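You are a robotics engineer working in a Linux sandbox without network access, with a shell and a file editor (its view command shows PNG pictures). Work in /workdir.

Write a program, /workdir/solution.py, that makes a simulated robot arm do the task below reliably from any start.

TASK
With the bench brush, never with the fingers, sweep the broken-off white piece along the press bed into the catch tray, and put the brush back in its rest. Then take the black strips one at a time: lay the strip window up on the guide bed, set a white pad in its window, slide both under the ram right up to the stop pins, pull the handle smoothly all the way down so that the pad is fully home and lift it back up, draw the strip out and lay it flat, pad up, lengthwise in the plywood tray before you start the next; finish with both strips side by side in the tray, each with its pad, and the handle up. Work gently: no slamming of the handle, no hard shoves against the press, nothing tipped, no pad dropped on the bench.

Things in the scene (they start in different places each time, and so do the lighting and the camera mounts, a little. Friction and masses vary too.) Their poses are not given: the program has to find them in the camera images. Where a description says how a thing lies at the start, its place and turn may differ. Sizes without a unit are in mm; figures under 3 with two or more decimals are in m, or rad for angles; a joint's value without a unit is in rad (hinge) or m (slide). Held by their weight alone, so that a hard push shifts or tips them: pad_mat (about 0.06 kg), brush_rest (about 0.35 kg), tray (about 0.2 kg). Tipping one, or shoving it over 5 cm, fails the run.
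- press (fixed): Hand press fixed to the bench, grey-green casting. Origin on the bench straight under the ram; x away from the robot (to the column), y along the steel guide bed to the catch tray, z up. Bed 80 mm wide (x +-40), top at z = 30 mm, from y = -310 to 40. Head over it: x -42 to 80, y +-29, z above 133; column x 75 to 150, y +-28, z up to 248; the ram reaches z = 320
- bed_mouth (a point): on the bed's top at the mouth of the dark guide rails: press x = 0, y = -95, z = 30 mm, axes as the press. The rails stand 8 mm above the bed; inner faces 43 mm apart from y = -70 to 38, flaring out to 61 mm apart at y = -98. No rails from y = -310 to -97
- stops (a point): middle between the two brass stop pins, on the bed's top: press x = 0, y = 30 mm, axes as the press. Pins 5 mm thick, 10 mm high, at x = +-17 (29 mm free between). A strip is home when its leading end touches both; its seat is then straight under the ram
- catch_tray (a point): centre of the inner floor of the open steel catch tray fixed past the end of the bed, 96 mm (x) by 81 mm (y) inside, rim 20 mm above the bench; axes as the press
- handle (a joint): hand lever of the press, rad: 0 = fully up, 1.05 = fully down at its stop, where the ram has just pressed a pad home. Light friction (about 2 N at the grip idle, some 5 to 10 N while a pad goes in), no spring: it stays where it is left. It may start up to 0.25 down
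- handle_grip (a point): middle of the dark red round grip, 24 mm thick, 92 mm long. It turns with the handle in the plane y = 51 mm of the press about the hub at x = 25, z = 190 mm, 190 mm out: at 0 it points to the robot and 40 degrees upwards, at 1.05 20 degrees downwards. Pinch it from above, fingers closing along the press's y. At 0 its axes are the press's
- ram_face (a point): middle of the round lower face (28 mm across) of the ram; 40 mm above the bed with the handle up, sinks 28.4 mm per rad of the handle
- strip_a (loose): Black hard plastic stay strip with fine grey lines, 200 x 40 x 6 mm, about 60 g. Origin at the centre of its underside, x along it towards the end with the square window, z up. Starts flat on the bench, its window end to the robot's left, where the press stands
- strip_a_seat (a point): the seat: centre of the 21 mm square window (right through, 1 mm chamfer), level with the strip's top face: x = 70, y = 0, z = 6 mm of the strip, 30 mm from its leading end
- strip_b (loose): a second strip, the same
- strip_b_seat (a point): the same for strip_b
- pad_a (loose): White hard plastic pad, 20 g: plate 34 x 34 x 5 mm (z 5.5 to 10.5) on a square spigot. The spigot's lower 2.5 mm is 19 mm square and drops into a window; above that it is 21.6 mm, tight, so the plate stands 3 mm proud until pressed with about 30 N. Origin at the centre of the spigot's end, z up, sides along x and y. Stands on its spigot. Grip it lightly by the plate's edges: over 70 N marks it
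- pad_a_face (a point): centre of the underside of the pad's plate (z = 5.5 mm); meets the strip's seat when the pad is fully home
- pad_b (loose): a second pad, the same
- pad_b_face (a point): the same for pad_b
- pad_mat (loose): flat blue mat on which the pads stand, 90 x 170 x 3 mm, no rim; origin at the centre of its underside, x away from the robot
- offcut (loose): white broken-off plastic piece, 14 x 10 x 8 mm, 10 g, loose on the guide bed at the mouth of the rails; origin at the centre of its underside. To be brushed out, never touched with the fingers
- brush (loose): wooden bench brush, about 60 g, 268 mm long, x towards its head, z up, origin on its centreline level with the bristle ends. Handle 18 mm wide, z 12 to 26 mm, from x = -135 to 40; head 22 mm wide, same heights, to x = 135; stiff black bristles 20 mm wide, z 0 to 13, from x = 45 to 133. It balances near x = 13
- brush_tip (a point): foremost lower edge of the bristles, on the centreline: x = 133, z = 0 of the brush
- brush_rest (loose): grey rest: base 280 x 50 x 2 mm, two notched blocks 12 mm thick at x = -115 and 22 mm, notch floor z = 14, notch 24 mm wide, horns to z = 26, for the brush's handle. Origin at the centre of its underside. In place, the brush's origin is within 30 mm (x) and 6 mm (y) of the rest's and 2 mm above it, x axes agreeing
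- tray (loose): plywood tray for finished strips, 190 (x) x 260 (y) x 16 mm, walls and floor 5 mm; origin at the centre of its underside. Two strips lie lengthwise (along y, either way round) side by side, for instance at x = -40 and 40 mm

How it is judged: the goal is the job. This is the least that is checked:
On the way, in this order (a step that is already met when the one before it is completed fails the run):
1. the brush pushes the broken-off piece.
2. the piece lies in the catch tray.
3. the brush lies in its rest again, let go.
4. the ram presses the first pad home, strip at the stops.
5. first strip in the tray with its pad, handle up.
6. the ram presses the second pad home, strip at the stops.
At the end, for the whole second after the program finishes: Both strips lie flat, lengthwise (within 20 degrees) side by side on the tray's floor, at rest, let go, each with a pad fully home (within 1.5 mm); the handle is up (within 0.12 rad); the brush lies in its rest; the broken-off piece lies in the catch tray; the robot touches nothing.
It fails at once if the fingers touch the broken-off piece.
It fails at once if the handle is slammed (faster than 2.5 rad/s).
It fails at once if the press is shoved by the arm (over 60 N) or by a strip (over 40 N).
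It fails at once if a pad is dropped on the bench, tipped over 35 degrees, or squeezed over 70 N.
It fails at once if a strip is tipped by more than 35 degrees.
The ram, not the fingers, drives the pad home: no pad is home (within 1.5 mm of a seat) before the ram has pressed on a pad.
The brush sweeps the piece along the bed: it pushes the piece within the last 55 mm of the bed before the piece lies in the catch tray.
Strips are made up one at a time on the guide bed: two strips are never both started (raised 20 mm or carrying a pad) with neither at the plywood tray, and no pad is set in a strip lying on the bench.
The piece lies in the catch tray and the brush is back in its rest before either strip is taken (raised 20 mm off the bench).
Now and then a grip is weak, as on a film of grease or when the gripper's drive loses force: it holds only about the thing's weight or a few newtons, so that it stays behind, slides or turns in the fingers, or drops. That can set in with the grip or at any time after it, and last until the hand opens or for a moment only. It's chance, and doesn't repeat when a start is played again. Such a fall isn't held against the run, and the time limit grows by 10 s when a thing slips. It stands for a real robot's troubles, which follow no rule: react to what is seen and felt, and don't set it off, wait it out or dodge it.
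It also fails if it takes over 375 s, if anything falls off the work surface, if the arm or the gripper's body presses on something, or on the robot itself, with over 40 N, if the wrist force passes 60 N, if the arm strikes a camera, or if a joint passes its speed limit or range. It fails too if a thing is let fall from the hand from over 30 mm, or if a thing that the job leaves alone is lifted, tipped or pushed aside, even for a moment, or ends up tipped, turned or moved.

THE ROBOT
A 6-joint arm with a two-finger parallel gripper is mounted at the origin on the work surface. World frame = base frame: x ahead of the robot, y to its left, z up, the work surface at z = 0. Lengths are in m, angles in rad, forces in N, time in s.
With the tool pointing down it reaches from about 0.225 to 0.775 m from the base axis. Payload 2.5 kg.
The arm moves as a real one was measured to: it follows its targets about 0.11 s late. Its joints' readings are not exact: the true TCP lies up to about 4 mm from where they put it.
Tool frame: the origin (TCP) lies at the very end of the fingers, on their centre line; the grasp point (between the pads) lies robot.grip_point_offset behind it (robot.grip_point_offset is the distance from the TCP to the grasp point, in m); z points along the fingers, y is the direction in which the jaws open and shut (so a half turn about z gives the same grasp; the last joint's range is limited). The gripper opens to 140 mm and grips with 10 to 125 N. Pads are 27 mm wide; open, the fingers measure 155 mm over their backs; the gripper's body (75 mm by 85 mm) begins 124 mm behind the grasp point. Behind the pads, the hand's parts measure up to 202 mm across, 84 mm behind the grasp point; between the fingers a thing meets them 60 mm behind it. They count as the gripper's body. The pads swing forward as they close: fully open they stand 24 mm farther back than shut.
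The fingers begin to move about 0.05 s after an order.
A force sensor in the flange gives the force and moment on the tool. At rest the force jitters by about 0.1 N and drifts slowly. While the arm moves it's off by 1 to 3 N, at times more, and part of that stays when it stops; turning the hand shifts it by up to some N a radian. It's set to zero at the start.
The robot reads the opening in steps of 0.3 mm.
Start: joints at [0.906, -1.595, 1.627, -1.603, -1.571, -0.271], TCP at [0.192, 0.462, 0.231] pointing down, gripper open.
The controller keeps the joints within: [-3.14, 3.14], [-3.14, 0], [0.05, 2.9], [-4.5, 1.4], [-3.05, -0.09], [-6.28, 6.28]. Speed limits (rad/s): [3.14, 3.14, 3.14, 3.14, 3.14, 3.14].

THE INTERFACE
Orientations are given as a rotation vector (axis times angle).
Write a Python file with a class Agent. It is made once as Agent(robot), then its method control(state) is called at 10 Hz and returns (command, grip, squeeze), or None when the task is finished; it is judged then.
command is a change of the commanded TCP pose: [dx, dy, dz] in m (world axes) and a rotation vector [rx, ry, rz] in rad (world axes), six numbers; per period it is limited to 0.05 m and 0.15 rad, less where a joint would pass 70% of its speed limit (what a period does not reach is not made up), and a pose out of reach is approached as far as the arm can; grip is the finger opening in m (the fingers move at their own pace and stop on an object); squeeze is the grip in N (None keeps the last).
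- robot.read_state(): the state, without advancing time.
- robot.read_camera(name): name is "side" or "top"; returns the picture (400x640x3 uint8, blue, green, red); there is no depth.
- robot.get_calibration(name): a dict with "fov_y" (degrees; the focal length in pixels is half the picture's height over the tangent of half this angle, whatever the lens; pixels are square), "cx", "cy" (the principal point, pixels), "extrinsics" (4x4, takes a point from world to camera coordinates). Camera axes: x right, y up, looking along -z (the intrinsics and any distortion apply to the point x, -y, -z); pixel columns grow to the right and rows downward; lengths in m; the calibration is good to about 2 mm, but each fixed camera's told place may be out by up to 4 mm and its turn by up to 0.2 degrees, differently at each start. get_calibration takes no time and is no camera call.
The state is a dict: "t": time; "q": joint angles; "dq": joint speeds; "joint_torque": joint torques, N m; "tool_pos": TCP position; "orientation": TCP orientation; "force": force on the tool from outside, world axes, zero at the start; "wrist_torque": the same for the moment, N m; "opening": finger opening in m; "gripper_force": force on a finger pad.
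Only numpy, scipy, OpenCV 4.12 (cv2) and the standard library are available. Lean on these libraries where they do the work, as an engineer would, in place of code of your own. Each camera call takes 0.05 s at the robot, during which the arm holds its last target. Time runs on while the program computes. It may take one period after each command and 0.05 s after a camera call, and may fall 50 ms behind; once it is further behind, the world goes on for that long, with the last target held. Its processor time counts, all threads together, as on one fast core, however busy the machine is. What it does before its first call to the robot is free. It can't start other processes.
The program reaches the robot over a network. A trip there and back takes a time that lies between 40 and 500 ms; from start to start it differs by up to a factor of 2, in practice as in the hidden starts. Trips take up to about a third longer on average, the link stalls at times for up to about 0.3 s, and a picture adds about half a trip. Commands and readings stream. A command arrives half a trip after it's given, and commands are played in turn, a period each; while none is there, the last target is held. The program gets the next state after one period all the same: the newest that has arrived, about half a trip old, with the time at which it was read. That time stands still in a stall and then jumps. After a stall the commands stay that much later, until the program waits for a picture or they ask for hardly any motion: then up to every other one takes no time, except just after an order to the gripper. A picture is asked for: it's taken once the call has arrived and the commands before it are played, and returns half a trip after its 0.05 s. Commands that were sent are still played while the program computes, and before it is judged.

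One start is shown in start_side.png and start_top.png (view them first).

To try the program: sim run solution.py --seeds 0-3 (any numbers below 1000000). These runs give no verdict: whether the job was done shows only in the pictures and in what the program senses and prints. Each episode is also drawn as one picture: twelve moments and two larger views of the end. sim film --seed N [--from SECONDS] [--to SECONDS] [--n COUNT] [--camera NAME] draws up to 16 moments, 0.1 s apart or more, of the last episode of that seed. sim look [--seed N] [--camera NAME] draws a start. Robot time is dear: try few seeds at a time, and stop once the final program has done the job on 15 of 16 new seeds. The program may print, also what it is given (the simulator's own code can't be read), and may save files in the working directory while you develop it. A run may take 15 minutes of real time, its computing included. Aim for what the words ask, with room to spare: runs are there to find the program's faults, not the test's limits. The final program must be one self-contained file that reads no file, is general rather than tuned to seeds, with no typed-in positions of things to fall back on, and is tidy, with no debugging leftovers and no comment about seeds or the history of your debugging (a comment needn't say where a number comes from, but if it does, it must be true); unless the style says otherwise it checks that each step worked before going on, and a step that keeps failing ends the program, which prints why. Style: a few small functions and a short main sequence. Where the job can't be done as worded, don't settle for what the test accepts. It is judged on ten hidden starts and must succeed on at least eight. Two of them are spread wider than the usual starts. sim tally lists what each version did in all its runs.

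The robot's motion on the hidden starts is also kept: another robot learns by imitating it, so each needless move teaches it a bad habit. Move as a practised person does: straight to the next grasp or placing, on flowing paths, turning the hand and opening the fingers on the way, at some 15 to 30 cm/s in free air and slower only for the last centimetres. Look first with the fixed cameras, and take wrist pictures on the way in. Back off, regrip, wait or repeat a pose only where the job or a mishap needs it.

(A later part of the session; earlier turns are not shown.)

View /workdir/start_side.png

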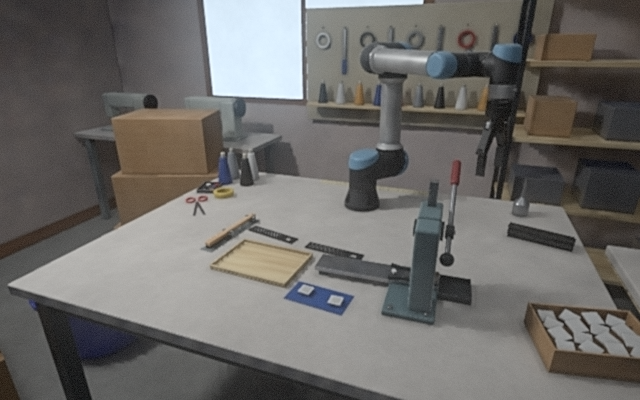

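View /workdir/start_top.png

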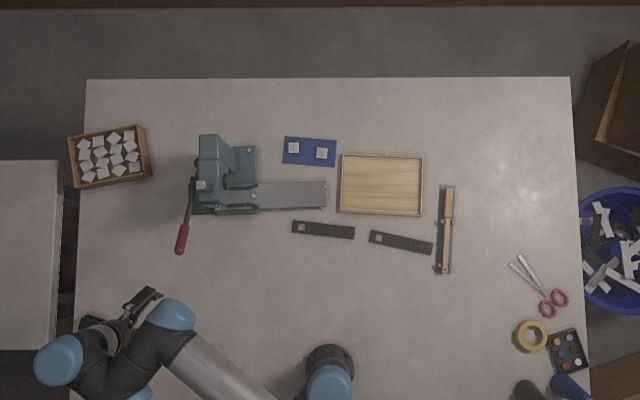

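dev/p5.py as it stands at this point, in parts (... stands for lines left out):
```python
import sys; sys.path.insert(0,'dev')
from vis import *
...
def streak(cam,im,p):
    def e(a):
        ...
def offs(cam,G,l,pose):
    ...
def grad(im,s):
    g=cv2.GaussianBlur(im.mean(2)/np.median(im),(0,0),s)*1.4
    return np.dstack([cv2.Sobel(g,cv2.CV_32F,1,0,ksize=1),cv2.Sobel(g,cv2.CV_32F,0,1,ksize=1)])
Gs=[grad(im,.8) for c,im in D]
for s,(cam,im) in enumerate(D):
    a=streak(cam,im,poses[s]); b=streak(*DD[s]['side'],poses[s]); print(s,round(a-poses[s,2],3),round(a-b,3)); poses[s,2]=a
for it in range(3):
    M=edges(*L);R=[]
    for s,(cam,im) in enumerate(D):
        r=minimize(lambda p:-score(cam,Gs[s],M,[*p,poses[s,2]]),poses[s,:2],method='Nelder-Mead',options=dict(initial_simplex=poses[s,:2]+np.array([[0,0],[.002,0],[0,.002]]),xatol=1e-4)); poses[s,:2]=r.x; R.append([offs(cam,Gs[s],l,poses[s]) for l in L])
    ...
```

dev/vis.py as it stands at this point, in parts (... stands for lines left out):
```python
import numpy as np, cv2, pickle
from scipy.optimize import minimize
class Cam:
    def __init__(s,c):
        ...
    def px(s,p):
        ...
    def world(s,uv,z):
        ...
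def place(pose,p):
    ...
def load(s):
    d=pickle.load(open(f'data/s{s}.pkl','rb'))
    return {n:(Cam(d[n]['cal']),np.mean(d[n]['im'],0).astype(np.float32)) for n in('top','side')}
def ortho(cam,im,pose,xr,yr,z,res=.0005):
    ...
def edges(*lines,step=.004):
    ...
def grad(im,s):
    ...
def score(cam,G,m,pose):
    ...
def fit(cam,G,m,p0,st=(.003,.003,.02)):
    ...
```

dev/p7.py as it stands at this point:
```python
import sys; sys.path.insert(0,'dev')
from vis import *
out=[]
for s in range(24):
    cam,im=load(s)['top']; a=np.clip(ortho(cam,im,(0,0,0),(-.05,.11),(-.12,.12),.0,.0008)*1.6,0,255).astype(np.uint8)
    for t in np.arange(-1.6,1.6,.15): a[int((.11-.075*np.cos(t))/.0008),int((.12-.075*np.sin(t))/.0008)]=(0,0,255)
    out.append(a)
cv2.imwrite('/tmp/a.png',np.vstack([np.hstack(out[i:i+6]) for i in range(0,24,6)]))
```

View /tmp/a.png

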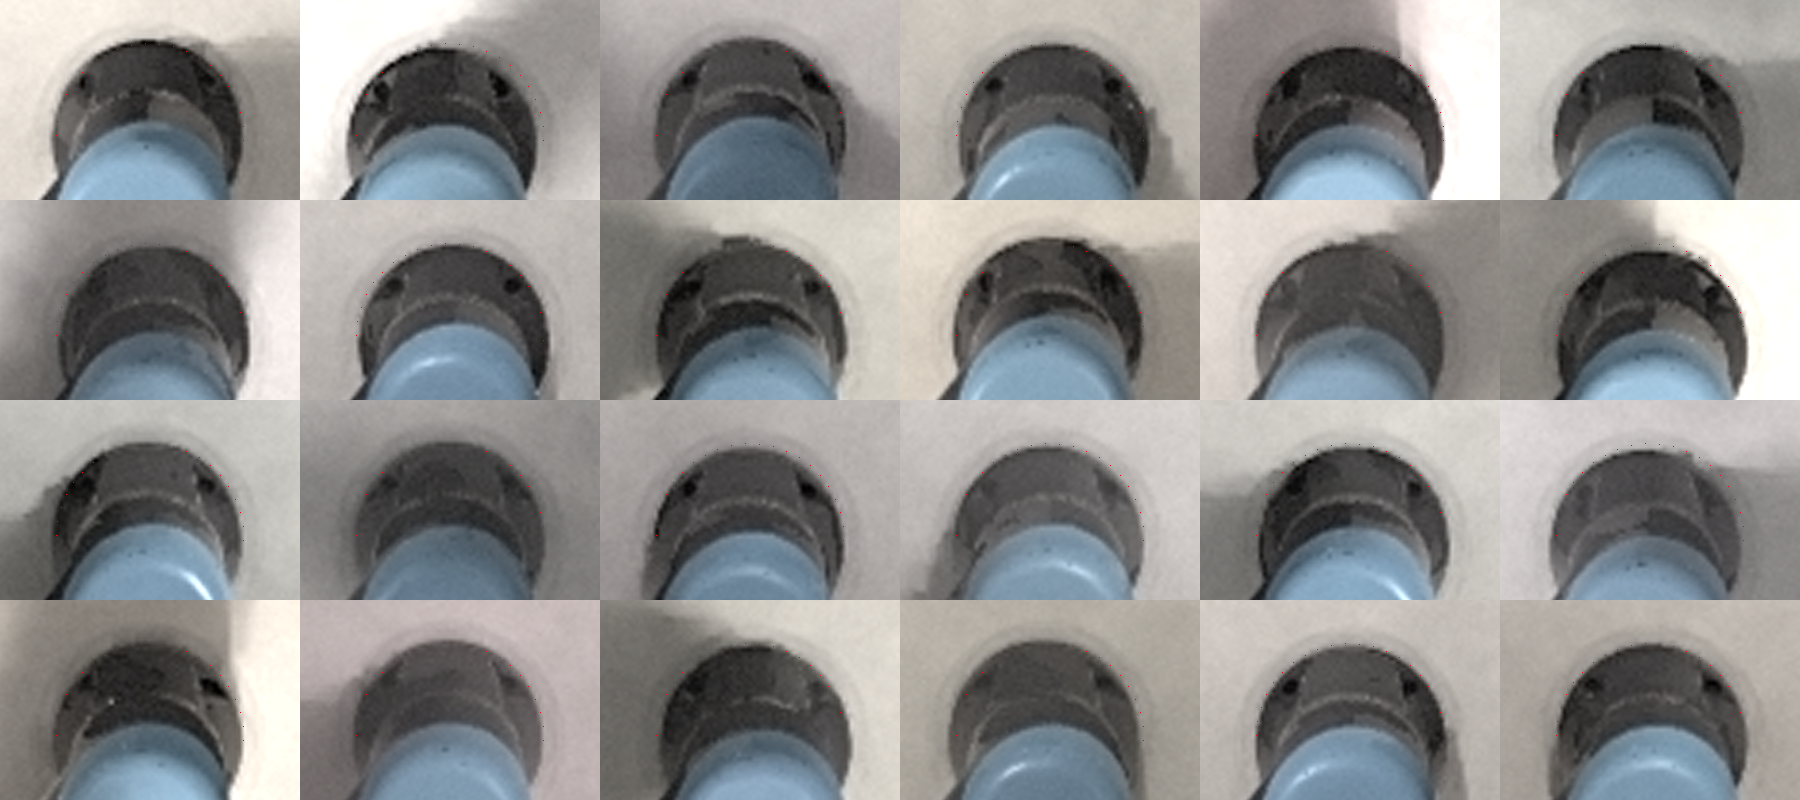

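```bash
cd /workdir; cat > solution.py <<'E'
"""Sweep the press bed with the brush, then press a pad into each of two strips.

Lengths are in mm. A pose is (x, y, z, yaw); the hand always points straight down, its
yaw being the direction along the finger pads and its z the height of the finger tips.
"""
from collections import deque
from itertools import product

import cv2
import numpy as np
from scipy.optimize import minimize
from scipy.spatial.transform import Rotation

QUARTER = np.pi / 2


class Mishap(Exception):
    """A step did not work out."""


# ---------------------------------------------------------------- geometry

def place(frame, points):
    """Points given in a frame, in world coordinates."""
    c, s = np.cos(frame[3]), np.sin(frame[3])
    return np.asarray(points) @ np.array([[c, s, 0], [-s, c, 0], [0, 0, 1]]) + frame[:3]


def at(frame, x=0, y=0, z=0, yaw=0):
    """A pose given in a frame, in world coordinates."""
    return np.append(place(frame, (x, y, z)), frame[3] + yaw)


def within(frame, pose):
    """A world pose as seen from a frame."""
    return at(np.array([0, 0, 0, -frame[3]]), *(pose[:3] - frame[:3]), pose[3])


def height(pose, z):
    return np.array([pose[0], pose[1], z, pose[3]])


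# ---------------------------------------------------------------- what things look like

class Shape:
    """A thing as painted boxes (x0, x1, y0, y1, value) at height z in one colour channel.

    The painting serves to find it, the outline to measure it. An outline is a list of
    polylines that have the higher channel value on their left.
    """

    def __init__(self, channel, z, boxes, outline=None, margin=8, grid=3.0):
        self.channel, self.z, self.grid = channel, z, grid
        low = np.min([b[0:4:2] for b in boxes], 0) - margin
        high = np.max([b[1:4:2] for b in boxes], 0) + margin
        x, y = np.meshgrid(*(np.arange(a, b) + 0.5 for a, b in zip(low, high)))
        paint = np.zeros(x.shape, np.float32)
        for x0, x1, y0, y1, value in boxes:
            paint[(x0 < x) & (x < x1) & (y0 < y) & (y < y1)] = value
        self.template = cv2.GaussianBlur(paint, (0, 0), 2)[::int(grid), ::int(grid)].copy()
        self.corner = low + 0.5
        ends = np.array([e for line in outline or [ring(*boxes[0][:4], z)]
                         for e in zip(line, line[1:])], float)
        self.points = np.linspace(ends[:, 0], ends[:, 1], 14, axis=1)[:, 1:-1]
        self.lengths = np.linalg.norm(ends[:, 1] - ends[:, 0], axis=1)


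def ring(x0, x1, y0, y1, z):
    return [(x0, y0, z), (x1, y0, z), (x1, y1, z), (x0, y1, z), (x0, y0, z)]


ARM_BASE = Shape('light', 0, [(0, 75, -75, 75, -1)],
                 [[(75.5 * np.cos(a), 75.5 * np.sin(a), 2) for a in np.linspace(1.5, -1.5, 21)]])
PRESS = Shape('teal', 130, [(-30, 165, -40, 40, 1), (30, 150, -105, 0, 1)], margin=20, grid=6)
PRESS_EDGES = Shape('light', 30, [(-40, 40, -98, 40, -1)], [
    [(29.4, -95, 30), (21.2, -70, 30), (21, -15, 30)],  # inner faces of the rails
    [(-21, -15, 38), (-21, -70, 38), (-29.1, -95, 38)],
    [(-31.5, -68, 30), (-31.5, -15, 30)], [(-40.4, 35, 30), (-40.4, -70, 30)],
    [(165.7, -25, 14), (165.7, -85, 14)], [(160, -89.7, 8), (50, -89.7, 8)],  # foot
    [(-55.4, -85, 6), (-55.4, 35, 6)],
    [(146.7, 22, 246), (146.7, -22, 246)], [(95, 26.4, 246), (142, 26.4, 246)]])  # column
TRAY = Shape('wood', 10, [(-95, 95, -130, 130, 1)], margin=12, grid=6)
MAT = Shape('blue', 3, [(-45, 45, -85, 85, 1)], grid=6)
BRUSH = Shape('wood', 19, [(-135, 40, -9, 9, 1), (40, 135, -11, 11, 1)],
              [ring(40, 135, -11, 11, 19)[:4], np.roll(ring(-135, 40, -9, 9, 19)[:4], 2, 0)], 14)
BRUSH_HEAD = Shape('wood', 19, [(85, 135, -11, 11, 1)], [ring(85, 135, -11, 11, 19)[:4]], 10, 2)
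STRIP = Shape('light', 3, [(-100, 100, -20, 20, -1), (59, 81, -11, 11, -0.2)],
              [ring(-100, 100, -20, 20, 3)[::-1], ring(59.5, 80.5, -10.5, 10.5, 3)], grid=4)
PAD = Shape('light', 10, [(-17, 17, -17, 17, 1), (-12, 12, -12, 12, 0.7)], margin=5, grid=2)
PIECE = Shape('light', 8, [(-6, 6, -6, 6, 1)], margin=5, grid=1)


# ---------------------------------------------------------------- seeing

class Camera:
    def __init__(self, calibration):
        f = 200 / np.tan(np.radians(calibration['fov_y']) / 2)
        lens = np.array([[f, 0, -calibration['cx']], [0, -f, -calibration['cy']], [0, 0, -1]])
        self.matrix = lens @ np.array(calibration['extrinsics'])[:3] * [1, 1, 1, 1000]

    def pixels(self, points):
        p = points @ self.matrix[:, :3].T + self.matrix[:, 3]
        return (p[..., :2] / p[..., 2:]).astype(np.float32)

    def set_origin(self, x, y):
        """Correct the calibration, given where it shows the world's origin."""
        self.matrix[:, 3] += self.matrix[:, :2] @ (x, y)


class Picture:
    def __init__(self, camera, image):
        self.camera = camera
        bench = np.median(image[120:320:4, 160:480:4].reshape(-1, 3), 0).astype(np.float32)
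        colour = (image + np.float32(8)) / (bench + 8)
        b, g, r = cv2.split(np.log(cv2.GaussianBlur(colour, (0, 0), 0.6)))
        self.channels = {'light': cv2.transform(colour, np.full((1, 3), 1 / 3)),
                         'wood': np.clip(3 * (r - b), 0, 1.5), 'blue': np.clip(b - r, 0, 1),
                         'teal': np.clip(g - r - 2 * np.maximum(b - g - 0.1, 0), 0, 0.15),
                         'red': np.clip(r - g, 0, 0.5)}

    def sample(self, channel, points):
        """Values at a two-dimensional array of world points."""
        return cv2.remap(self.channels[channel], self.camera.pixels(points), None, cv2.INTER_CUBIC)

    def patch(self, channel, frame, size, grid):
        """The frame's xy plane from its origin on, rectified."""
        corners = np.float32([(0, 0), (size[0], 0), (0, size[1]), size])
        seen = self.camera.pixels(place(frame, np.c_[corners * grid, np.zeros(4)]))
        return cv2.warpPerspective(self.channels[channel], cv2.getPerspectiveTransform(corners, seen),
                                   tuple(size), flags=cv2.INTER_LINEAR | cv2.WARP_INVERSE_MAP)

    def search(self, shape, near, reach, turn=0.0, avoid=()):
        """Best match of a shape within reach (x, y) and turn of a pose: (pose, correlation)."""
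        n = int(np.hypot(*reach) / shape.grid) + 1
        dx, dy = np.meshgrid(*2 * [np.arange(-n, n + 1, dtype=np.float32) * shape.grid])
        size = np.array(shape.template.shape[::-1]) + 2 * n
        steps = int(np.ceil(turn * max(shape.template.shape) / 4))
        best = (near, -1)
        for yaw in np.linspace(-turn, turn, 2 * steps + 1):
            frame = at(near, yaw=yaw)
            patch = self.patch(shape.channel, at(frame, *(shape.corner - n * shape.grid), shape.z),
                               size, shape.grid)
            match = cv2.matchTemplate(patch, shape.template, cv2.TM_CCOEFF_NORMED)
            c, s = float(np.cos(frame[3])), float(np.sin(frame[3]))
            x, y = c * dx - s * dy, s * dx + c * dy
            match[(abs(x) > reach[0]) | (abs(y) > reach[1])] = -1
            for other in avoid:
                match[np.hypot(near[0] + x - other[0], near[1] + y - other[1]) < 38] = -1
            i = match.argmax()
            if match.flat[i] > best[1]:
                best = (at(frame, dx.flat[i], dy.flat[i]), match.flat[i])
        return best

    def edge_score(self, shape):
        """A function that rates how well the shape's outline fits at a pose."""
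        smooth = cv2.GaussianBlur(self.channels[shape.channel], (0, 0), 0.8)
        slope = cv2.merge([cv2.Sobel(smooth, -1, *d, ksize=1) for d in ((1, 0), (0, 1))])

        def score(pose):
            pixels = self.camera.pixels(place(pose, shape.points))
            gx, gy = cv2.remap(slope, pixels, None, cv2.INTER_CUBIC).mean(1).T
            dx, dy = (pixels[:, -1] - pixels[:, 0]).T
            return shape.lengths @ np.arcsinh(7 * (gx * dy - gy * dx) / np.hypot(dx, dy))
        return score

    def refine(self, shape, pose, turn=True):
        """The pose near the given one at which the outline fits best."""
        score = self.edge_score(shape)
        axes = np.diag([1, 1, 0, 2 / np.ptp(shape.points[..., :2])])[[0, 1, 3][:2 + turn]]
        start = np.zeros(len(axes))
        fit = minimize(lambda d: -score(pose + d @ axes), start, method='Nelder-Mead', options={
            'initial_simplex': np.vstack([start, 1.5 * np.eye(len(axes))]), 'xatol': 0.05, 'fatol': 1})
        return pose + fit.x @ axes

    def find(self, name, shape, near, reach, turn=0.0, avoid=(), least=0.55):
        pose, match = self.search(shape, near, reach, turn, avoid)
        if match < least:
            raise Mishap(f'cannot see the {name}')
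        return self.refine(shape, pose)


def find_press(picture):
    """Locate the press by its colour, then its edges; the lines along the bed give its yaw."""
    rough, match = picture.search(PRESS, np.array([540., 0, 0, 0]), (220, 480))
    if match < 0.5:
        raise Mishap('cannot see the press')
    shifts = np.arange(-20, 21, 4)
    pose = max((rough + d for d in product(shifts, shifts, [0], np.arange(-0.2, 0.21, 0.04))),
               key=picture.edge_score(PRESS_EDGES))
    pose = picture.refine(PRESS_EDGES, pose)

    def streaks(frame):
        profile = picture.patch('light', at(frame, -49, -235, 30), (98, 200), 1).mean(0)
        return np.sum(np.diff(cv2.GaussianBlur(profile, (0, 0), 1.5).ravel(), 2)[4:-4] ** 2)
    mouth = max((at(pose, 0, -70, yaw=a) for a in np.arange(-0.03, 0.031, 0.002)), key=streaks)
    return picture.refine(PRESS_EDGES, at(mouth, 0, 70), turn=False)


def on_handle(angle, radius=190):
    """Press coordinates of a point on the handle's axis."""
    slope = np.radians(40) - angle
    return np.stack(np.broadcast_arrays(25 - radius * np.cos(slope), 51, 190 + radius * np.sin(slope)), -1)


def handle_angle(picture, press):
    angles = np.arange(-0.04, 1.1, 0.005)
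    radii = np.arange(126, 255, 2)
    red = picture.sample('red', place(press, on_handle(angles[:, None], radii)))
    fit = red @ np.where(abs(radii - 190) < 46, 1, -1) / 45
    if fit.max() < 0.15:
        raise Mishap('cannot see the handle')
    return max(angles[fit.argmax()], 0)
E
cat > dev/v1.py <<'E'
import sys,time,pickle; sys.path.insert(0,'.')
from solution import *
np.set_printoptions(suppress=True,linewidth=200,precision=3)
rests=[];pads=[];ov=[]
for s in range(24):
    d=pickle.load(open(f'data/s{s}.pkl','rb')); cam=Camera(d['top']['cal']); R=[]
    for im in d['top']['im']:
        cam=Camera(d['top']['cal']);t=time.process_time(); p=Picture(cam,im)
        o=max((np.array([x,y,0,0.]) for x,y in product(range(-9,10,3),repeat=2)),key=p.edge_score(ARM_BASE)); o=p.refine(ARM_BASE,o,False); cam.set_origin(*o[:2])
        pr=find_press(p); C=np.array([500.,0,0,0]); Q=[]
        def f(sh,*a,**k):
            q,m=p.search(sh,*a,**k); Q.append(m); return p.refine(sh,q)
        tray=f(TRAY,C,(250,450),.3); mat=f(MAT,C,(280,450),.5); br=f(BRUSH,C,(250,550),.5)
        s1=f(STRIP,at(C,-50,yaw=QUARTER),(200,450),.8); s2=f(STRIP,at(C,-50,yaw=QUARTER),(200,450),.8,avoid=[at(s1,x) for x in range(-120,121,40)])
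        p1=f(PAD,at(mat,z=3),(40,80),.79); p2=f(PAD,at(mat,z=3),(40,80),.79,avoid=[p1])
        pc,m=p.search(PIECE,at(pr,0,-75,30),(12,35)); Q.append(m)
        h=handle_angle(p,pr); t=time.process_time()-t
        R.append(np.array([pr,tray,br,*sorted([s1,s2],key=lambda p:p[1]),*sorted([p1,p2],key=lambda p:p[1])]))
    D=R[0]-R[1]
    print(s,o[:2].round(1),pr.round(3),'h %.3f'%h,within(pr,pc)[:2].round(0),np.round(Q,2),'t %.2f'%t,'rep',np.abs(D[:,:2]).max(1).round(1),(D[:,3]*1000).round(0))
    rests.append(cv2.rotate(p.patch('light',at(br,-160,-40,26),(320,80),1),0)*170)
    for q in(p1,p2): pads.append(p.patch('light',at(q,-30,-30,10),(120,120),.5)*150)
cv2.imwrite('/tmp/a.png',np.vstack([np.hstack(rests),np.vstack([np.hstack(pads[i:i+16]) for i in(0,16,32)])]).clip(0,255).astype(np.uint8))
E
OMP_NUM_THREADS=1 python3 dev/v1.py
```

View /tmp/a.png

```text
0 [3.9 2.2] [495.537 178.895   0.     -0.046] h 0.085 [  2. -56.] [1.   1.   1.   0.94 0.91 0.68 0.52 0.9 ] t 0.40 rep [  0.2 193.7 298.3   0.1   0.1  76.1  27.8] [  2.   0.   0.  -0.  -2.  45. -16.]
1 [-2.6  7.5] [524.099 353.787   0.      0.033] h 0.220 [ -2. -74.] [1.   1.   1.   0.96 0.94 0.61 0.54 0.91] t 0.41 rep [  0.2  39.  112.9   0.2   0.1  77.6   0.6] [   1. -222.    4.    0.    1. -123.  -37.]
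2 [5.1 0.4] [506.963 277.566   0.     -0.035] h 0.160 [  1. -63.] [1.   0.91 1.   0.93 0.92 0.57 0.49 0.79] t 0.43 rep [  0.2 170.5 826.6   0.2   0.3 170.8  67.2] [  -4.    0.    0.    1.    0.  -20. -116.]
3 [ 0.4 -2.4] [549.786 266.11    0.      0.005] h 0.170 [ -4. -72.] [1.   0.86 1.   0.95 0.84 0.65 0.53 0.87] t 0.43 rep [  0.   97.1  65.9   0.1   0.1 273.4 167.7] [ -0. -36. -90.  -1.   0. 251.   6.]
4 [-1.9  0.9] [556.234 239.02    0.     -0.044] h 0.185 [ -1. -76.] [1.   0.99 1.   0.94 0.91 0.56 0.46 0.93] t 0.42 rep [  0.1 141.8 521.8   0.1   0.1 304.5 393.6] [  2. 208.   0.  -0.   1. -34.  10.]
5 [-0.8  2.9] [522.86  333.866   0.     -0.023] h 0.200 [ -7. -74.] [1.   0.86 1.   0.98 0.95 0.52 0.44 0.81] t 0.41 rep [  0.1 165.4  24.2   0.2   0.1   6.2  88.3] [   0.    0.    0.    1.    1.  -19. -319.]
6 [-0.9 -3.8] [529.015 241.077   0.     -0.007] h 0.215 [  3. -67.] [1.   1.   1.   0.95 0.94 0.66 0.63 0.91] t 0.42 rep [  0.2 107.   54.4   0.1   0.2  14.5  44.8] [  -2.  -91.    0.   -1.   -0. -161.  136.]
7 [-0.5 -2.9] [532.775 308.154   0.     -0.026] h 0.240 [ -1. -58.] [1.   1.   1.   0.93 0.91 0.51 0.49 0.82] t 0.44 rep [  0.2 133.3 841.2   0.1   0.2   0.1   3.9] [   1.   21.    0.    1.   -1.  -16. -232.]
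8 [ 1.9 -0. ] [572.39  303.029   0.      0.025] h 0.185 [  2. -76.] [0.94 1.   0.84 0.95 0.94 0.55 0.52 0.93] t 0.40 rep [  0.  327.9 526.5   0.1   0.1  34.2  83.4] [  -0. -350. -395.    0.   -0.  -11.  -95.]
9 [5.6 2.3] [526.767 251.944   0.      0.035] h 0.160 [ -0. -57.] [1.   0.86 1.   0.95 0.93 0.54 0.51 0.58] t 0.41 rep [  0.1 200.7 535.5   0.    0.1 133.5 176.3] [  -0.    0.    7.   -1.   -0.   89. -497.]
10 [1.1 1.3] [575.063 284.383   0.     -0.029] h 0.155 [  0. -82.] [1.   0.91 1.   0.97 0.92 0.46 0.41 0.91] t 0.39 rep [  0.  194.5  77.6   0.1   0.1 193.9 194.4] [  -1.    0.    0.   -2.   -0.  103. -125.]
11 [-4.6 -1.6] [520.821 294.526   0.     -0.048] h 0.045 [ -4. -57.] [1.   1.   1.   0.94 0.94 0.53 0.45 0.95] t 0.39 rep [  0.3  91.7 476.1   0.1   0.1  54.9 127.8] [  2.   0.   0.   1.  -1. 388. 194.]
12 [2.  3.5] [575.594 298.182   0.     -0.034] h 0.090 [ -1. -81.] [1.   0.91 1.   0.97 0.94 0.55 0.53 0.84] t 0.41 rep [  0.2 168.   18.9   0.1   0.1 190.9 210.9] [  1.   4.   0.   1.  -1.  58. -17.]
13 [2.5 1.2] [593.531 318.733   0.     -0.019] h 0.080 [ -3. -54.] [1.   1.   1.   0.93 0.92 0.67 0.66 0.63] t 0.42 rep [  0.2 373.4 736.9   0.3   0.2   1.5   5.4] [ -1. 320. 611.  -3.   1. 191.  17.]
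14 [-2.8  2.2] [552.041 236.517   0.      0.042] h 0.050 [  2. -69.] [1.   1.   1.   0.95 0.91 0.55 0.49 0.92] t 0.38 rep [  0.1 194.6 901.5   0.1   0.1 134.3  86.5] [   0.  106.   17.    2.   -2.  303. -116.]
15 [-1.1  2.7] [547.408 275.689   0.     -0.047] h 0.090 [  1. -84.] [1.   1.   1.   0.97 0.97 0.51 0.47 0.82] t 0.36 rep [  0.1 113.7  65.1   0.3   0.1  96.9  47.7] [  -0.  121.    0.   -1.   -1.  -13. 1415.]
16 [-1.8 -3. ] [561.238 247.173   0.     -0.025] h 0.020 [  1. -90.] [1.   0.91 1.   0.95 0.94 0.6  0.55 0.91] t 0.40 rep [  0.6 220.  180.6   0.    0.1   1.2 118.5] [  5.   0.  -7.  -1.   1. 123.  25.]
17 [-4.   4.7] [530.257 312.064   0.     -0.008] h 0.075 [ -3. -74.] [1.   0.86 1.   0.94 0.93 0.69 0.67 0.82] t 0.40 rep [  0.1  21.2 832.8   0.1   0.2 202.  192.8] [  -0.    0.    0.    0.   -1.  132. -155.]
18 [0.8 2. ] [588.831 302.329   0.     -0.058] h 0.000 [  2. -71.] [1.   0.91 1.   0.95 0.92 0.49 0.47 0.92] t 0.38 rep [  0.3 207.1 657.4   0.3   0.2  53.6 150. ] [ -2.   0.   0.   1.   1. 144.   6.]
19 [3.3 2.3] [556.273 286.871   0.     -0.045] h 0.215 [ -2. -64.] [1.   0.8  1.   0.95 0.94 0.44 0.41 0.94] t 0.37 rep [  0.1 133.6 167.6   0.1   0.1 323.9 227.6] [ -1.   0.   0.  -1.   1. 706.   3.]
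20 [-0.5 -3.5] [527.258 280.95    0.     -0.001] h 0.055 [ -1. -88.] [1.   0.86 1.   0.92 0.92 0.65 0.58 0.86] t 0.38 rep [  0.1  74.1   8.1   0.1   0.1  40.3 105.1] [   1.    0.    0.    0.    1. -372.  -35.]
21 [3.2 5.7] [546.011 359.656   0.     -0.041] h 0.040 [  1. -52.] [1.   0.91 1.   0.96 0.93 0.49 0.44 0.72] t 0.38 rep [  0.2 223.7  25.4   0.3   0.1  56.3   0.7] [   1.    0.    0.    2.   -0.  -57. -211.]
22 [-0.9 -0.5] [562.928 301.062   0.      0.011] h 0.020 [   9. -110.] [1.   1.   1.   0.94 0.93 0.73 0.47 0.5 ] t 0.40 rep [  0.2 245.2  30.6   0.1   0.   61.3 129.1] [  1. -31.   0.  -1.  -1. -32.  33.]
23 [-0.1 -0.8] [519.32  234.865   0.     -0.043] h 0.040 [  2. -58.] [1.   0.91 1.   0.96 0.95 0.75 0.54 0.88] t 0.43 rep [  0.  153.8 514.3   0.1   0.1 131.6  21.7] [   0.    0.  -10.    2.   -0.  -69. -109.]
```

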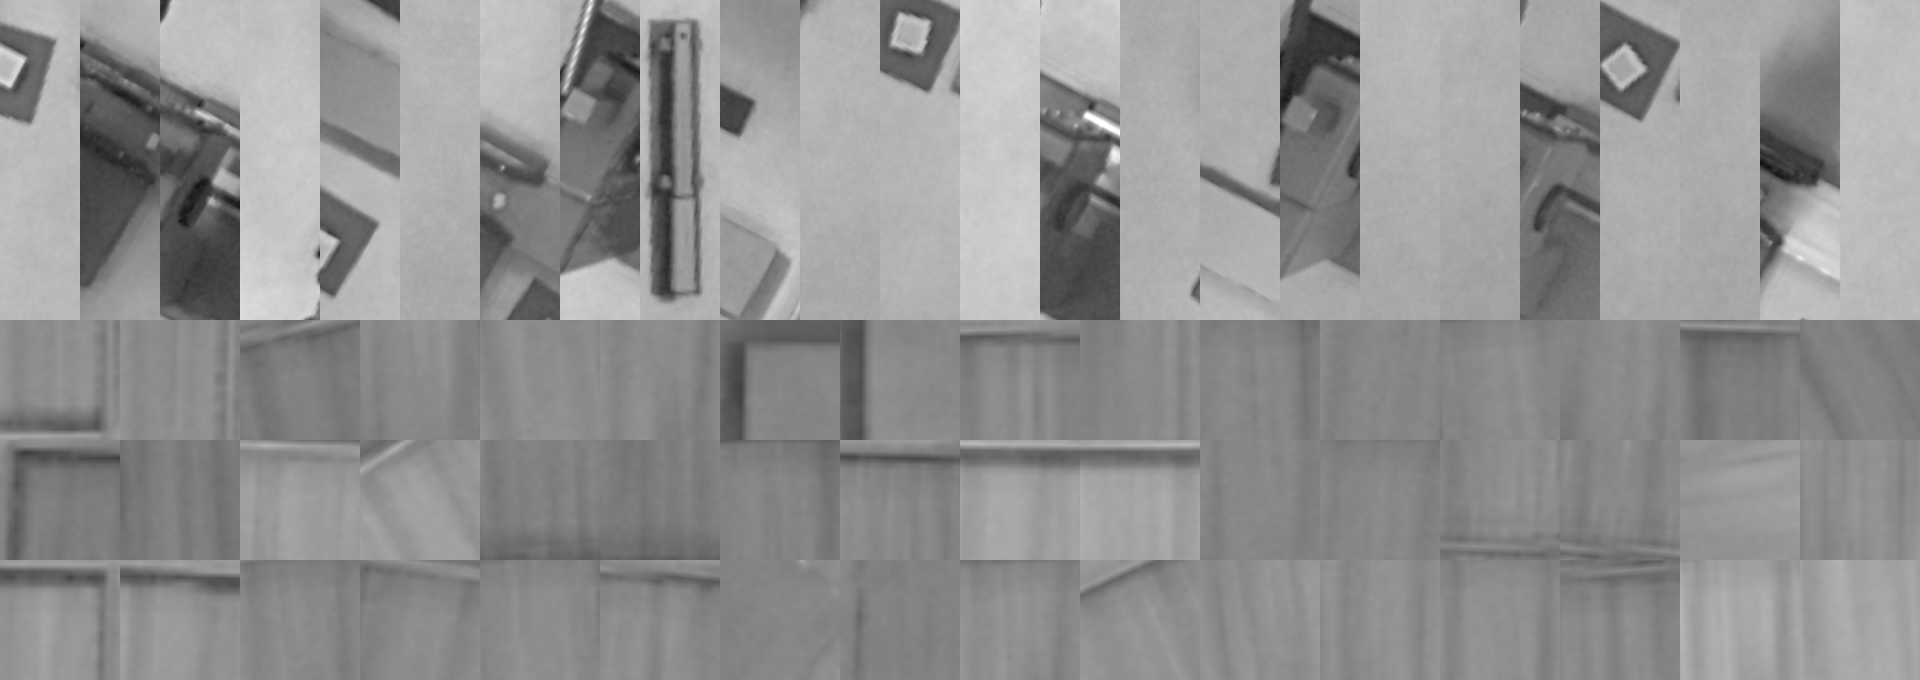

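```bash
cd /workdir; python3 - <<'E'
s=open('solution.py').read()
s=s.replace("""        best = (near, -1)
""","""        ripple = np.float32(0.03 * (-1) ** np.indices(size[::-1]).sum(0))  # keeps blank areas from matching
        best = (near, -1)
""").replace("cv2.matchTemplate(patch, ","cv2.matchTemplate(patch + ripple, ")
s=s.replace("'teal': np.clip(g - r - 2 * np.maximum(b - g - 0.1, 0), 0, 0.15)","'teal': np.clip(5 * (g - r) - 10 * np.maximum(b - g - 0.1, 0), 0, 0.75)")
open('solution.py','w').write(s)
E
OMP_NUM_THREADS=1 python3 dev/v1.py
```

View /tmp/a.png

```text
0 [3.9 2.2] [495.537 178.895   0.     -0.046] h 0.085 [  2. -56.] [0.93 0.69 0.88 0.93 0.9  0.97 0.93 0.89] t 0.41 rep [0.2 0.2 0.5 0.1 0.1 0.1 0.1] [ 2.  1.  3. -0. -2. -0. -1.]
1 [-2.6  7.5] [524.099 353.787   0.      0.033] h 0.220 [ -2. -74.] [0.94 0.65 0.85 0.95 0.93 0.97 0.97 0.89] t 0.40 rep [0.2 0.1 6.3 0.2 0.1 0.1 0.1] [  1.  -1. -58.   0.   1.  -3.   3.]
2 [5.1 0.4] [506.963 277.566   0.     -0.035] h 0.160 [  1. -63.] [0.94 0.69 0.86 0.92 0.92 0.96 0.95 0.69] t 0.41 rep [0.2 0.2 0.2 0.2 0.3 0.1 0. ] [-4. -0.  1.  1.  0. -2. -6.]
3 [ 0.4 -2.4] [549.786 266.11    0.      0.005] h 0.170 [ -4. -72.] [0.93 0.69 0.83 0.94 0.83 0.97 0.94 0.83] t 0.42 rep [0.  0.  0.4 0.1 0.1 0.1 0. ] [-0.  2. -1. -1.  0.  7. -6.]
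4 [-1.9  0.9] [556.234 239.02    0.     -0.044] h 0.185 [ -1. -76.] [0.94 0.65 0.89 0.93 0.9  0.97 0.94 0.91] t 0.40 rep [0.1 0.1 0.3 0.1 0.1 0.2 0.2] [ 2.  1. -1. -0.  1. -0.  0.]
5 [-0.8  2.9] [522.86  333.866   0.     -0.023] h 0.200 [ -7. -74.] [0.94 0.68 0.88 0.98 0.94 0.97 0.95 0.8 ] t 0.39 rep [0.1 0.1 0.8 0.2 0.1 0.1 0.2] [ 0. -1. -0.  1.  1.  1.  1.]
6 [-0.9 -3.8] [529.015 241.077   0.     -0.007] h 0.215 [  3. -67.] [0.95 0.65 0.88 0.94 0.92 0.95 0.95 0.89] t 0.42 rep [0.2 0.2 2.8 0.1 0.2 0.1 0.1] [-2. -1.  1. -1. -0. 13.  6.]
7 [-0.5 -2.9] [532.775 308.154   0.     -0.026] h 0.240 [ -1. -58.] [0.94 0.71 0.86 0.92 0.9  0.95 0.95 0.8 ] t 0.41 rep [0.2 0.3 0.6 0.1 0.2 0.  0.1] [ 1.  3.  2.  1. -1.  7. -2.]
8 [ 1.9 -0. ] [572.39  303.029   0.      0.025] h 0.185 [  2. -76.] [0.94 0.69 0.84 0.94 0.94 0.97 0.96 0.9 ] t 0.41 rep [0.  0.  0.7 0.1 0.1 0.1 0. ] [-0.  2.  1.  0. -0. -0. -2.]
9 [5.6 2.3] [526.767 251.944   0.      0.035] h 0.160 [ -0. -57.] [0.95 0.69 0.87 0.94 0.92 0.95 0.94 0.57] t 0.40 rep [0.1 0.1 0.3 0.  0.1 0.1 0.1] [-0.  3. -1. -1. -0. -4. -3.]
10 [1.1 1.3] [575.063 284.383   0.     -0.029] h 0.155 [  0. -82.] [0.94 0.67 0.83 0.95 0.91 0.96 0.95 0.89] t 0.41 rep [0.  0.  9.4 0.1 0.1 0.1 0. ] [-1. -3. 23. -2. -0. -7. -2.]
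11 [-4.6 -1.6] [520.821 294.526   0.     -0.048] h 0.045 [ -4. -57.] [0.94 0.67 0.87 0.94 0.93 0.96 0.96 0.93] t 0.40 rep [0.3 0.1 0.3 0.1 0.1 0.1 0. ] [ 2. -1. -0.  1. -1.  2. -2.]
12 [2.  3.5] [575.594 298.182   0.     -0.034] h 0.090 [ -1. -81.] [0.94 0.65 0.87 0.96 0.93 0.97 0.96 0.81] t 0.38 rep [0.2 0.  0.1 0.1 0.1 0.1 0.1] [ 1. -1. -0.  1. -1.  2.  1.]
13 [2.5 1.2] [593.531 318.733   0.     -0.019] h 0.080 [ -3. -54.] [0.96 0.64 0.89 0.92 0.91 0.97 0.95 0.59] t 0.40 rep [0.2 0.2 0.8 0.3 0.2 0.2 0.3] [-1.  1.  2. -3.  1. -7.  1.]
14 [-2.8  2.2] [552.041 236.517   0.      0.042] h 0.050 [  2. -69.] [0.92 0.68 0.85 0.95 0.91 0.95 0.95 0.9 ] t 0.39 rep [0.1 0.2 0.7 0.1 0.1 0.1 0.1] [ 0. -1. -0.  2. -2.  0. -7.]
15 [-1.1  2.7] [547.408 275.689   0.     -0.047] h 0.090 [  1. -84.] [0.93 0.67 0.91 0.96 0.96 0.96 0.94 0.78] t 0.40 rep [0.1 0.  0.8 0.3 0.1 0.  0. ] [-0. -0.  0. -1. -1.  2.  5.]
16 [-1.8 -3. ] [561.238 247.173   0.     -0.025] h 0.020 [  1. -90.] [0.94 0.69 0.87 0.94 0.93 0.97 0.96 0.9 ] t 0.41 rep [0.6 0.1 0.7 0.  0.1 0.1 0.1] [ 5. -1.  2. -1.  1.  3. -1.]
17 [-4.   4.7] [530.257 312.064   0.     -0.008] h 0.075 [ -3. -74.] [0.94 0.68 0.9  0.94 0.92 0.98 0.96 0.79] t 0.40 rep [0.1 0.1 0.6 0.1 0.2 0.  0.2] [-0. -1.  1.  0. -1.  5.  4.]
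18 [0.8 2. ] [588.831 302.329   0.     -0.058] h 0.000 [  2. -71.] [0.92 0.72 0.91 0.94 0.91 0.97 0.95 0.89] t 0.39 rep [0.3 0.3 2.  0.3 0.2 0.3 0.2] [-2.  1. -4.  1.  1. -1. -3.]
19 [3.3 2.3] [556.273 286.871   0.     -0.045] h 0.215 [ -2. -64.] [0.93 0.68 0.88 0.94 0.93 0.97 0.97 0.91] t 0.40 rep [0.1 0.2 0.1 0.1 0.1 0.2 0.1] [-1.  0. -1. -1.  1.  1. -2.]
20 [-0.5 -3.5] [527.258 280.95    0.     -0.001] h 0.055 [ -1. -88.] [0.92 0.7  0.9  0.91 0.91 0.97 0.97 0.83] t 0.38 rep [0.1 0.1 0.3 0.1 0.1 0.  0.1] [ 1. -1. -0.  0.  1.  2. -1.]
21 [3.2 5.7] [546.011 359.656   0.     -0.041] h 0.040 [  1. -52.] [0.94 0.68 0.9  0.95 0.92 0.95 0.95 0.7 ] t 0.39 rep [0.2 0.1 0.3 0.3 0.1 0.1 0.1] [ 1.  0. -1.  2. -0.  7.  5.]
22 [-0.9 -0.5] [562.928 301.062   0.      0.011] h 0.020 [   8. -110.] [0.95 0.7  0.89 0.93 0.93 0.96 0.94 0.38] t 0.40 rep [0.2 0.  0.8 0.1 0.  0.1 0.1] [ 1.  0. -0. -1. -1. -1.  1.]
23 [-0.1 -0.8] [519.32  234.865   0.     -0.043] h 0.040 [  2. -58.] [0.93 0.7  0.88 0.95 0.94 0.96 0.96 0.86] t 0.40 rep [0.  0.1 0.1 0.1 0.1 0.1 0.1] [ 0. -1.  1.  2. -0.  0. -0.]
```

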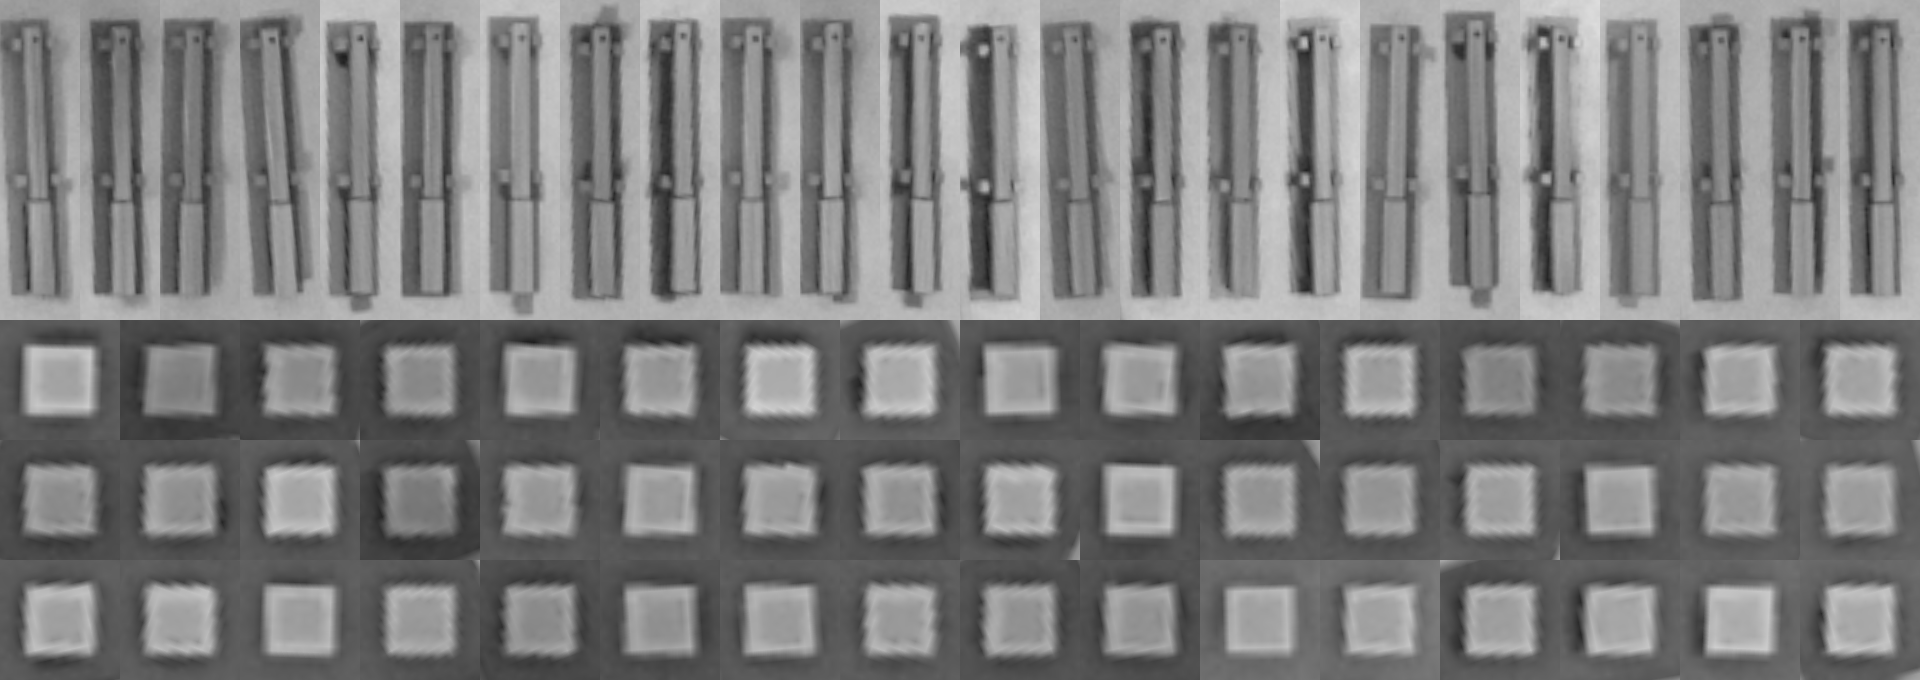

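```bash
cd /workdir; python3 - <<'E'
s=open('solution.py').read()
a=s.index("        def score(pose):");b=s.index("    def find(self")
s=s[:a]+'''        def score(pose, bloom=0.0):
            pixels = self.camera.pixels(place(pose, shape.points))
            normal = (pixels[:, -1:] - pixels[:, :1])[..., ::-1] * np.float32([1, -1])
            normal /= np.linalg.norm(normal, axis=2, keepdims=True)
            rise = cv2.remap(slope, pixels + float(bloom) * normal, None, cv2.INTER_CUBIC) * normal
            return shape.lengths @ np.arcsinh(7 * rise.sum(2).mean(1))
        return score

    def refine(self, shape, pose, turn=True):
        """The pose nearby at which the outline fits best; blur may have swollen the outline."""
        score = self.edge_score(shape)
        axes = np.diag([1, 1, 0, 2 / np.ptp(shape.points[..., :2])])[[0, 1, 3][:2 + turn]]
        start = np.zeros(len(axes) + 1)
        fit = minimize(lambda d: -score(pose + d[1:] @ axes, d[0] / 3), start, method='Nelder-Mead',
                       options={'initial_simplex': np.vstack([start, 1.5 * np.eye(len(start))]),
                                'xatol': 0.05, 'fatol': 0.1})
        return pose + fit.x[1:] @ axes

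'''+s[b:]
s=s.replace("steps = int(np.ceil(turn * max(shape.template.shape) / 4))","steps = int(np.ceil(turn * max(shape.template.shape) / 3))")
open('solution.py','w').write(s)
E
OMP_NUM_THREADS=1 python3 dev/v1.py
```

View /tmp/a.png

```text
0 [4.5 2.2] [494.681 178.779   0.     -0.044] h 0.080 [  2. -56.] [0.94 0.69 0.88 0.95 0.92 0.97 0.94 0.88] t 0.63 rep [0.1 0.1 0.3 0.2 0.1 0.1 0.1] [ 0.  4. -1. -1. -0.  4. -0.]
1 [-1.9  7.6] [523.485 353.809   0.      0.032] h 0.195 [ -2. -74.] [0.94 0.67 0.86 0.96 0.96 0.96 0.96 0.89] t 0.62 rep [0.  0.3 0.  0.  0.1 0.1 0. ] [ 1. -1.  1. -1. -1.  1. -1.]
2 [4.9 0.4] [507.172 277.725   0.     -0.037] h 0.160 [  1. -63.] [0.93 0.66 0.86 0.93 0.91 0.96 0.95 0.69] t 0.60 rep [0.1 4.5 0.3 0.1 0.1 0.1 0.1] [-3.  2. -1.  1. -0. -3.  7.]
3 [ 1.1 -2.3] [549.092 266.099   0.      0.005] h 0.170 [ -4. -72.] [0.92 0.69 0.83 0.94 0.87 0.96 0.95 0.83] t 0.59 rep [0.4 0.4 0.4 0.4 0.3 0.3 0.4] [-1. -2.  0.  1.  2.  5.  0.]
4 [-1.8  0.9] [556.154 238.969   0.     -0.043] h 0.190 [ -1. -75.] [0.94 0.67 0.9  0.96 0.86 0.97 0.96 0.92] t 0.61 rep [0.1 0.1 0.  0.1 0.1 0.  0.1] [ 2.  0.  2.  0. -1. -4. -2.]
5 [0.8 3.1] [521.391 333.758   0.     -0.024] h 0.205 [ -7. -74.] [0.94 0.69 0.89 0.96 0.96 0.97 0.95 0.79] t 0.60 rep [0.2 0.3 0.2 0.1 0.2 0.2 0.2] [ 1.  0. -0.  1.  0. -4.  2.]
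6 [-1.3 -3.7] [529.288 240.928   0.     -0.007] h 0.215 [  3. -67.] [0.95 0.65 0.89 0.94 0.93 0.97 0.95 0.89] t 0.58 rep [0.3 0.1 0.5 0.2 0.1 0.2 0.1] [-2.  2. -1.  1.  0. -1. -2.]
7 [-0.1 -3. ] [532.241 308.131   0.     -0.025] h 0.240 [ -1. -58.] [0.94 0.7  0.86 0.95 0.92 0.97 0.96 0.8 ] t 0.59 rep [0.1 0.4 0.8 0.2 0.1 0.1 0.1] [-1.  3. -0.  0. -0.  1.  7.]
8 [ 3.7 -0. ] [570.374 303.018   0.      0.025] h 0.180 [  2. -76.] [0.95 0.68 0.84 0.96 0.93 0.97 0.95 0.9 ] t 0.60 rep [0.1 0.1 0.2 0.1 0.2 0.1 0.1] [ 1.  0.  1.  0. -0.  0.  3.]
9 [5.9 2.3] [526.438 252.056   0.      0.034] h 0.155 [ -0. -57.] [0.94 0.71 0.87 0.95 0.94 0.96 0.95 0.57] t 0.61 rep [0.2 0.2 3.6 0.3 0.3 0.3 0.3] [ 1. -2. -0. -1. -1. -8. -2.]
10 [1.5 1.3] [574.786 284.41    0.     -0.031] h 0.160 [ -0. -82.] [0.95 0.69 0.83 0.94 0.92 0.97 0.95 0.89] t 0.63 rep [0.1 0.1 0.4 0.1 0.1 0.  0.1] [-1. -2.  1. -0. -1. -5.  0.]
11 [-3.7 -1.7] [519.781 294.678   0.     -0.048] h 0.045 [ -4. -57.] [0.94 0.66 0.87 0.95 0.92 0.98 0.96 0.93] t 0.59 rep [0.2 0.3 0.2 0.2 0.2 0.2 0.3] [ 3. -2.  1. -1.  0.  1.  2.]
12 [3.  3.5] [574.68  298.02    0.     -0.033] h 0.090 [ -1. -81.] [0.93 0.68 0.88 0.98 0.95 0.96 0.95 0.81] t 0.59 rep [0.2 0.2 0.2 0.1 0.1 0.1 0. ] [-1.  0.  1. -0. -0.  3. -7.]
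13 [3.9 1.2] [592.14  318.896   0.     -0.02 ] h 0.080 [ -3. -55.] [0.95 0.68 0.89 0.95 0.94 0.96 0.96 0.59] t 0.58 rep [0.2 0.3 3.1 0.4 0.4 0.4 0.4] [ 3.  1. -1.  0. -0. -0. -3.]
14 [-3.5  2.2] [552.531 236.65    0.      0.041] h 0.050 [  2. -70.] [0.94 0.66 0.84 0.97 0.94 0.96 0.96 0.9 ] t 0.54 rep [0.2 0.3 1.6 0.2 0.3 0.3 0.3] [-0.  0. -1.  0.  1. -1.  1.]
15 [-1.   2.7] [547.236 275.78    0.     -0.048] h 0.090 [  1. -84.] [0.92 0.67 0.91 0.96 0.96 0.96 0.96 0.78] t 0.56 rep [0.2 0.1 0.1 0.1 0.  0.1 0.1] [ 1.  2.  1. -1.  0. -2. -2.]
16 [-0.8 -3. ] [560.205 247.17    0.     -0.025] h 0.020 [  1. -90.] [0.93 0.67 0.88 0.96 0.93 0.97 0.95 0.9 ] t 0.56 rep [0.1 0.2 1.4 0.  0.  0.1 0. ] [-0. -1.  2.  2.  1.  3. -0.]
17 [-3.2  4.8] [529.503 312.074   0.     -0.009] h 0.075 [ -3. -74.] [0.95 0.66 0.91 0.92 0.9  0.96 0.95 0.79] t 0.59 rep [0.2 0.3 0.5 0.2 0.2 0.2 0.2] [-0. -2.  1. -1. -1.  3.  6.]
18 [1.3 2. ] [588.397 302.199   0.     -0.057] h 0.000 [  2. -71.] [0.94 0.72 0.91 0.92 0.89 0.97 0.95 0.89] t 0.61 rep [0.3 0.5 0.3 0.5 0.5 0.5 0.5] [-3.  0. -2.  0. -1.  2. -6.]
19 [4.6 2.3] [554.993 287.074   0.     -0.045] h 0.215 [ -2. -65.] [0.94 0.68 0.89 0.94 0.94 0.95 0.95 0.91] t 0.61 rep [0.2 0.  0.1 0.1 0.  0.1 0.1] [ 0. -2. -1. -0.  1.  3. -6.]
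20 [ 0.2 -3.5] [526.447 280.919   0.     -0.   ] h 0.055 [ -1. -88.] [0.92 0.71 0.91 0.94 0.92 0.95 0.95 0.83] t 0.64 rep [0.1 0.1 0.2 0.2 0.1 0.2 0.1] [ 1.  0. -2. -0.  0. -6. -7.]
21 [4.  5.8] [545.154 359.459   0.     -0.04 ] h 0.040 [  1. -52.] [0.94 0.68 0.9  0.93 0.92 0.95 0.95 0.7 ] t 0.61 rep [0.2 0.1 0.3 0.1 0.2 0.2 0.1] [-1.  1. -0.  0. -1.  3. -4.]
22 [-0.7 -0.5] [562.856 300.98    0.      0.012] h 0.020 [   8. -110.] [0.95 0.7  0.89 0.95 0.93 0.97 0.95 0.38] t 0.60 rep [0.1 0.  0.3 0.  0.  0.  0. ] [ 0.  1.  0.  1. -1.  9. -6.]
23 [ 0.3 -0.7] [518.673 235.123   0.     -0.044] h 0.040 [  2. -59.] [0.93 0.71 0.88 0.96 0.95 0.97 0.96 0.86] t 0.63 rep [0.2 0.1 0.4 0.2 0.1 0.1 0.1] [ 1. -0. -0. -1.  0.  5.  4.]
```

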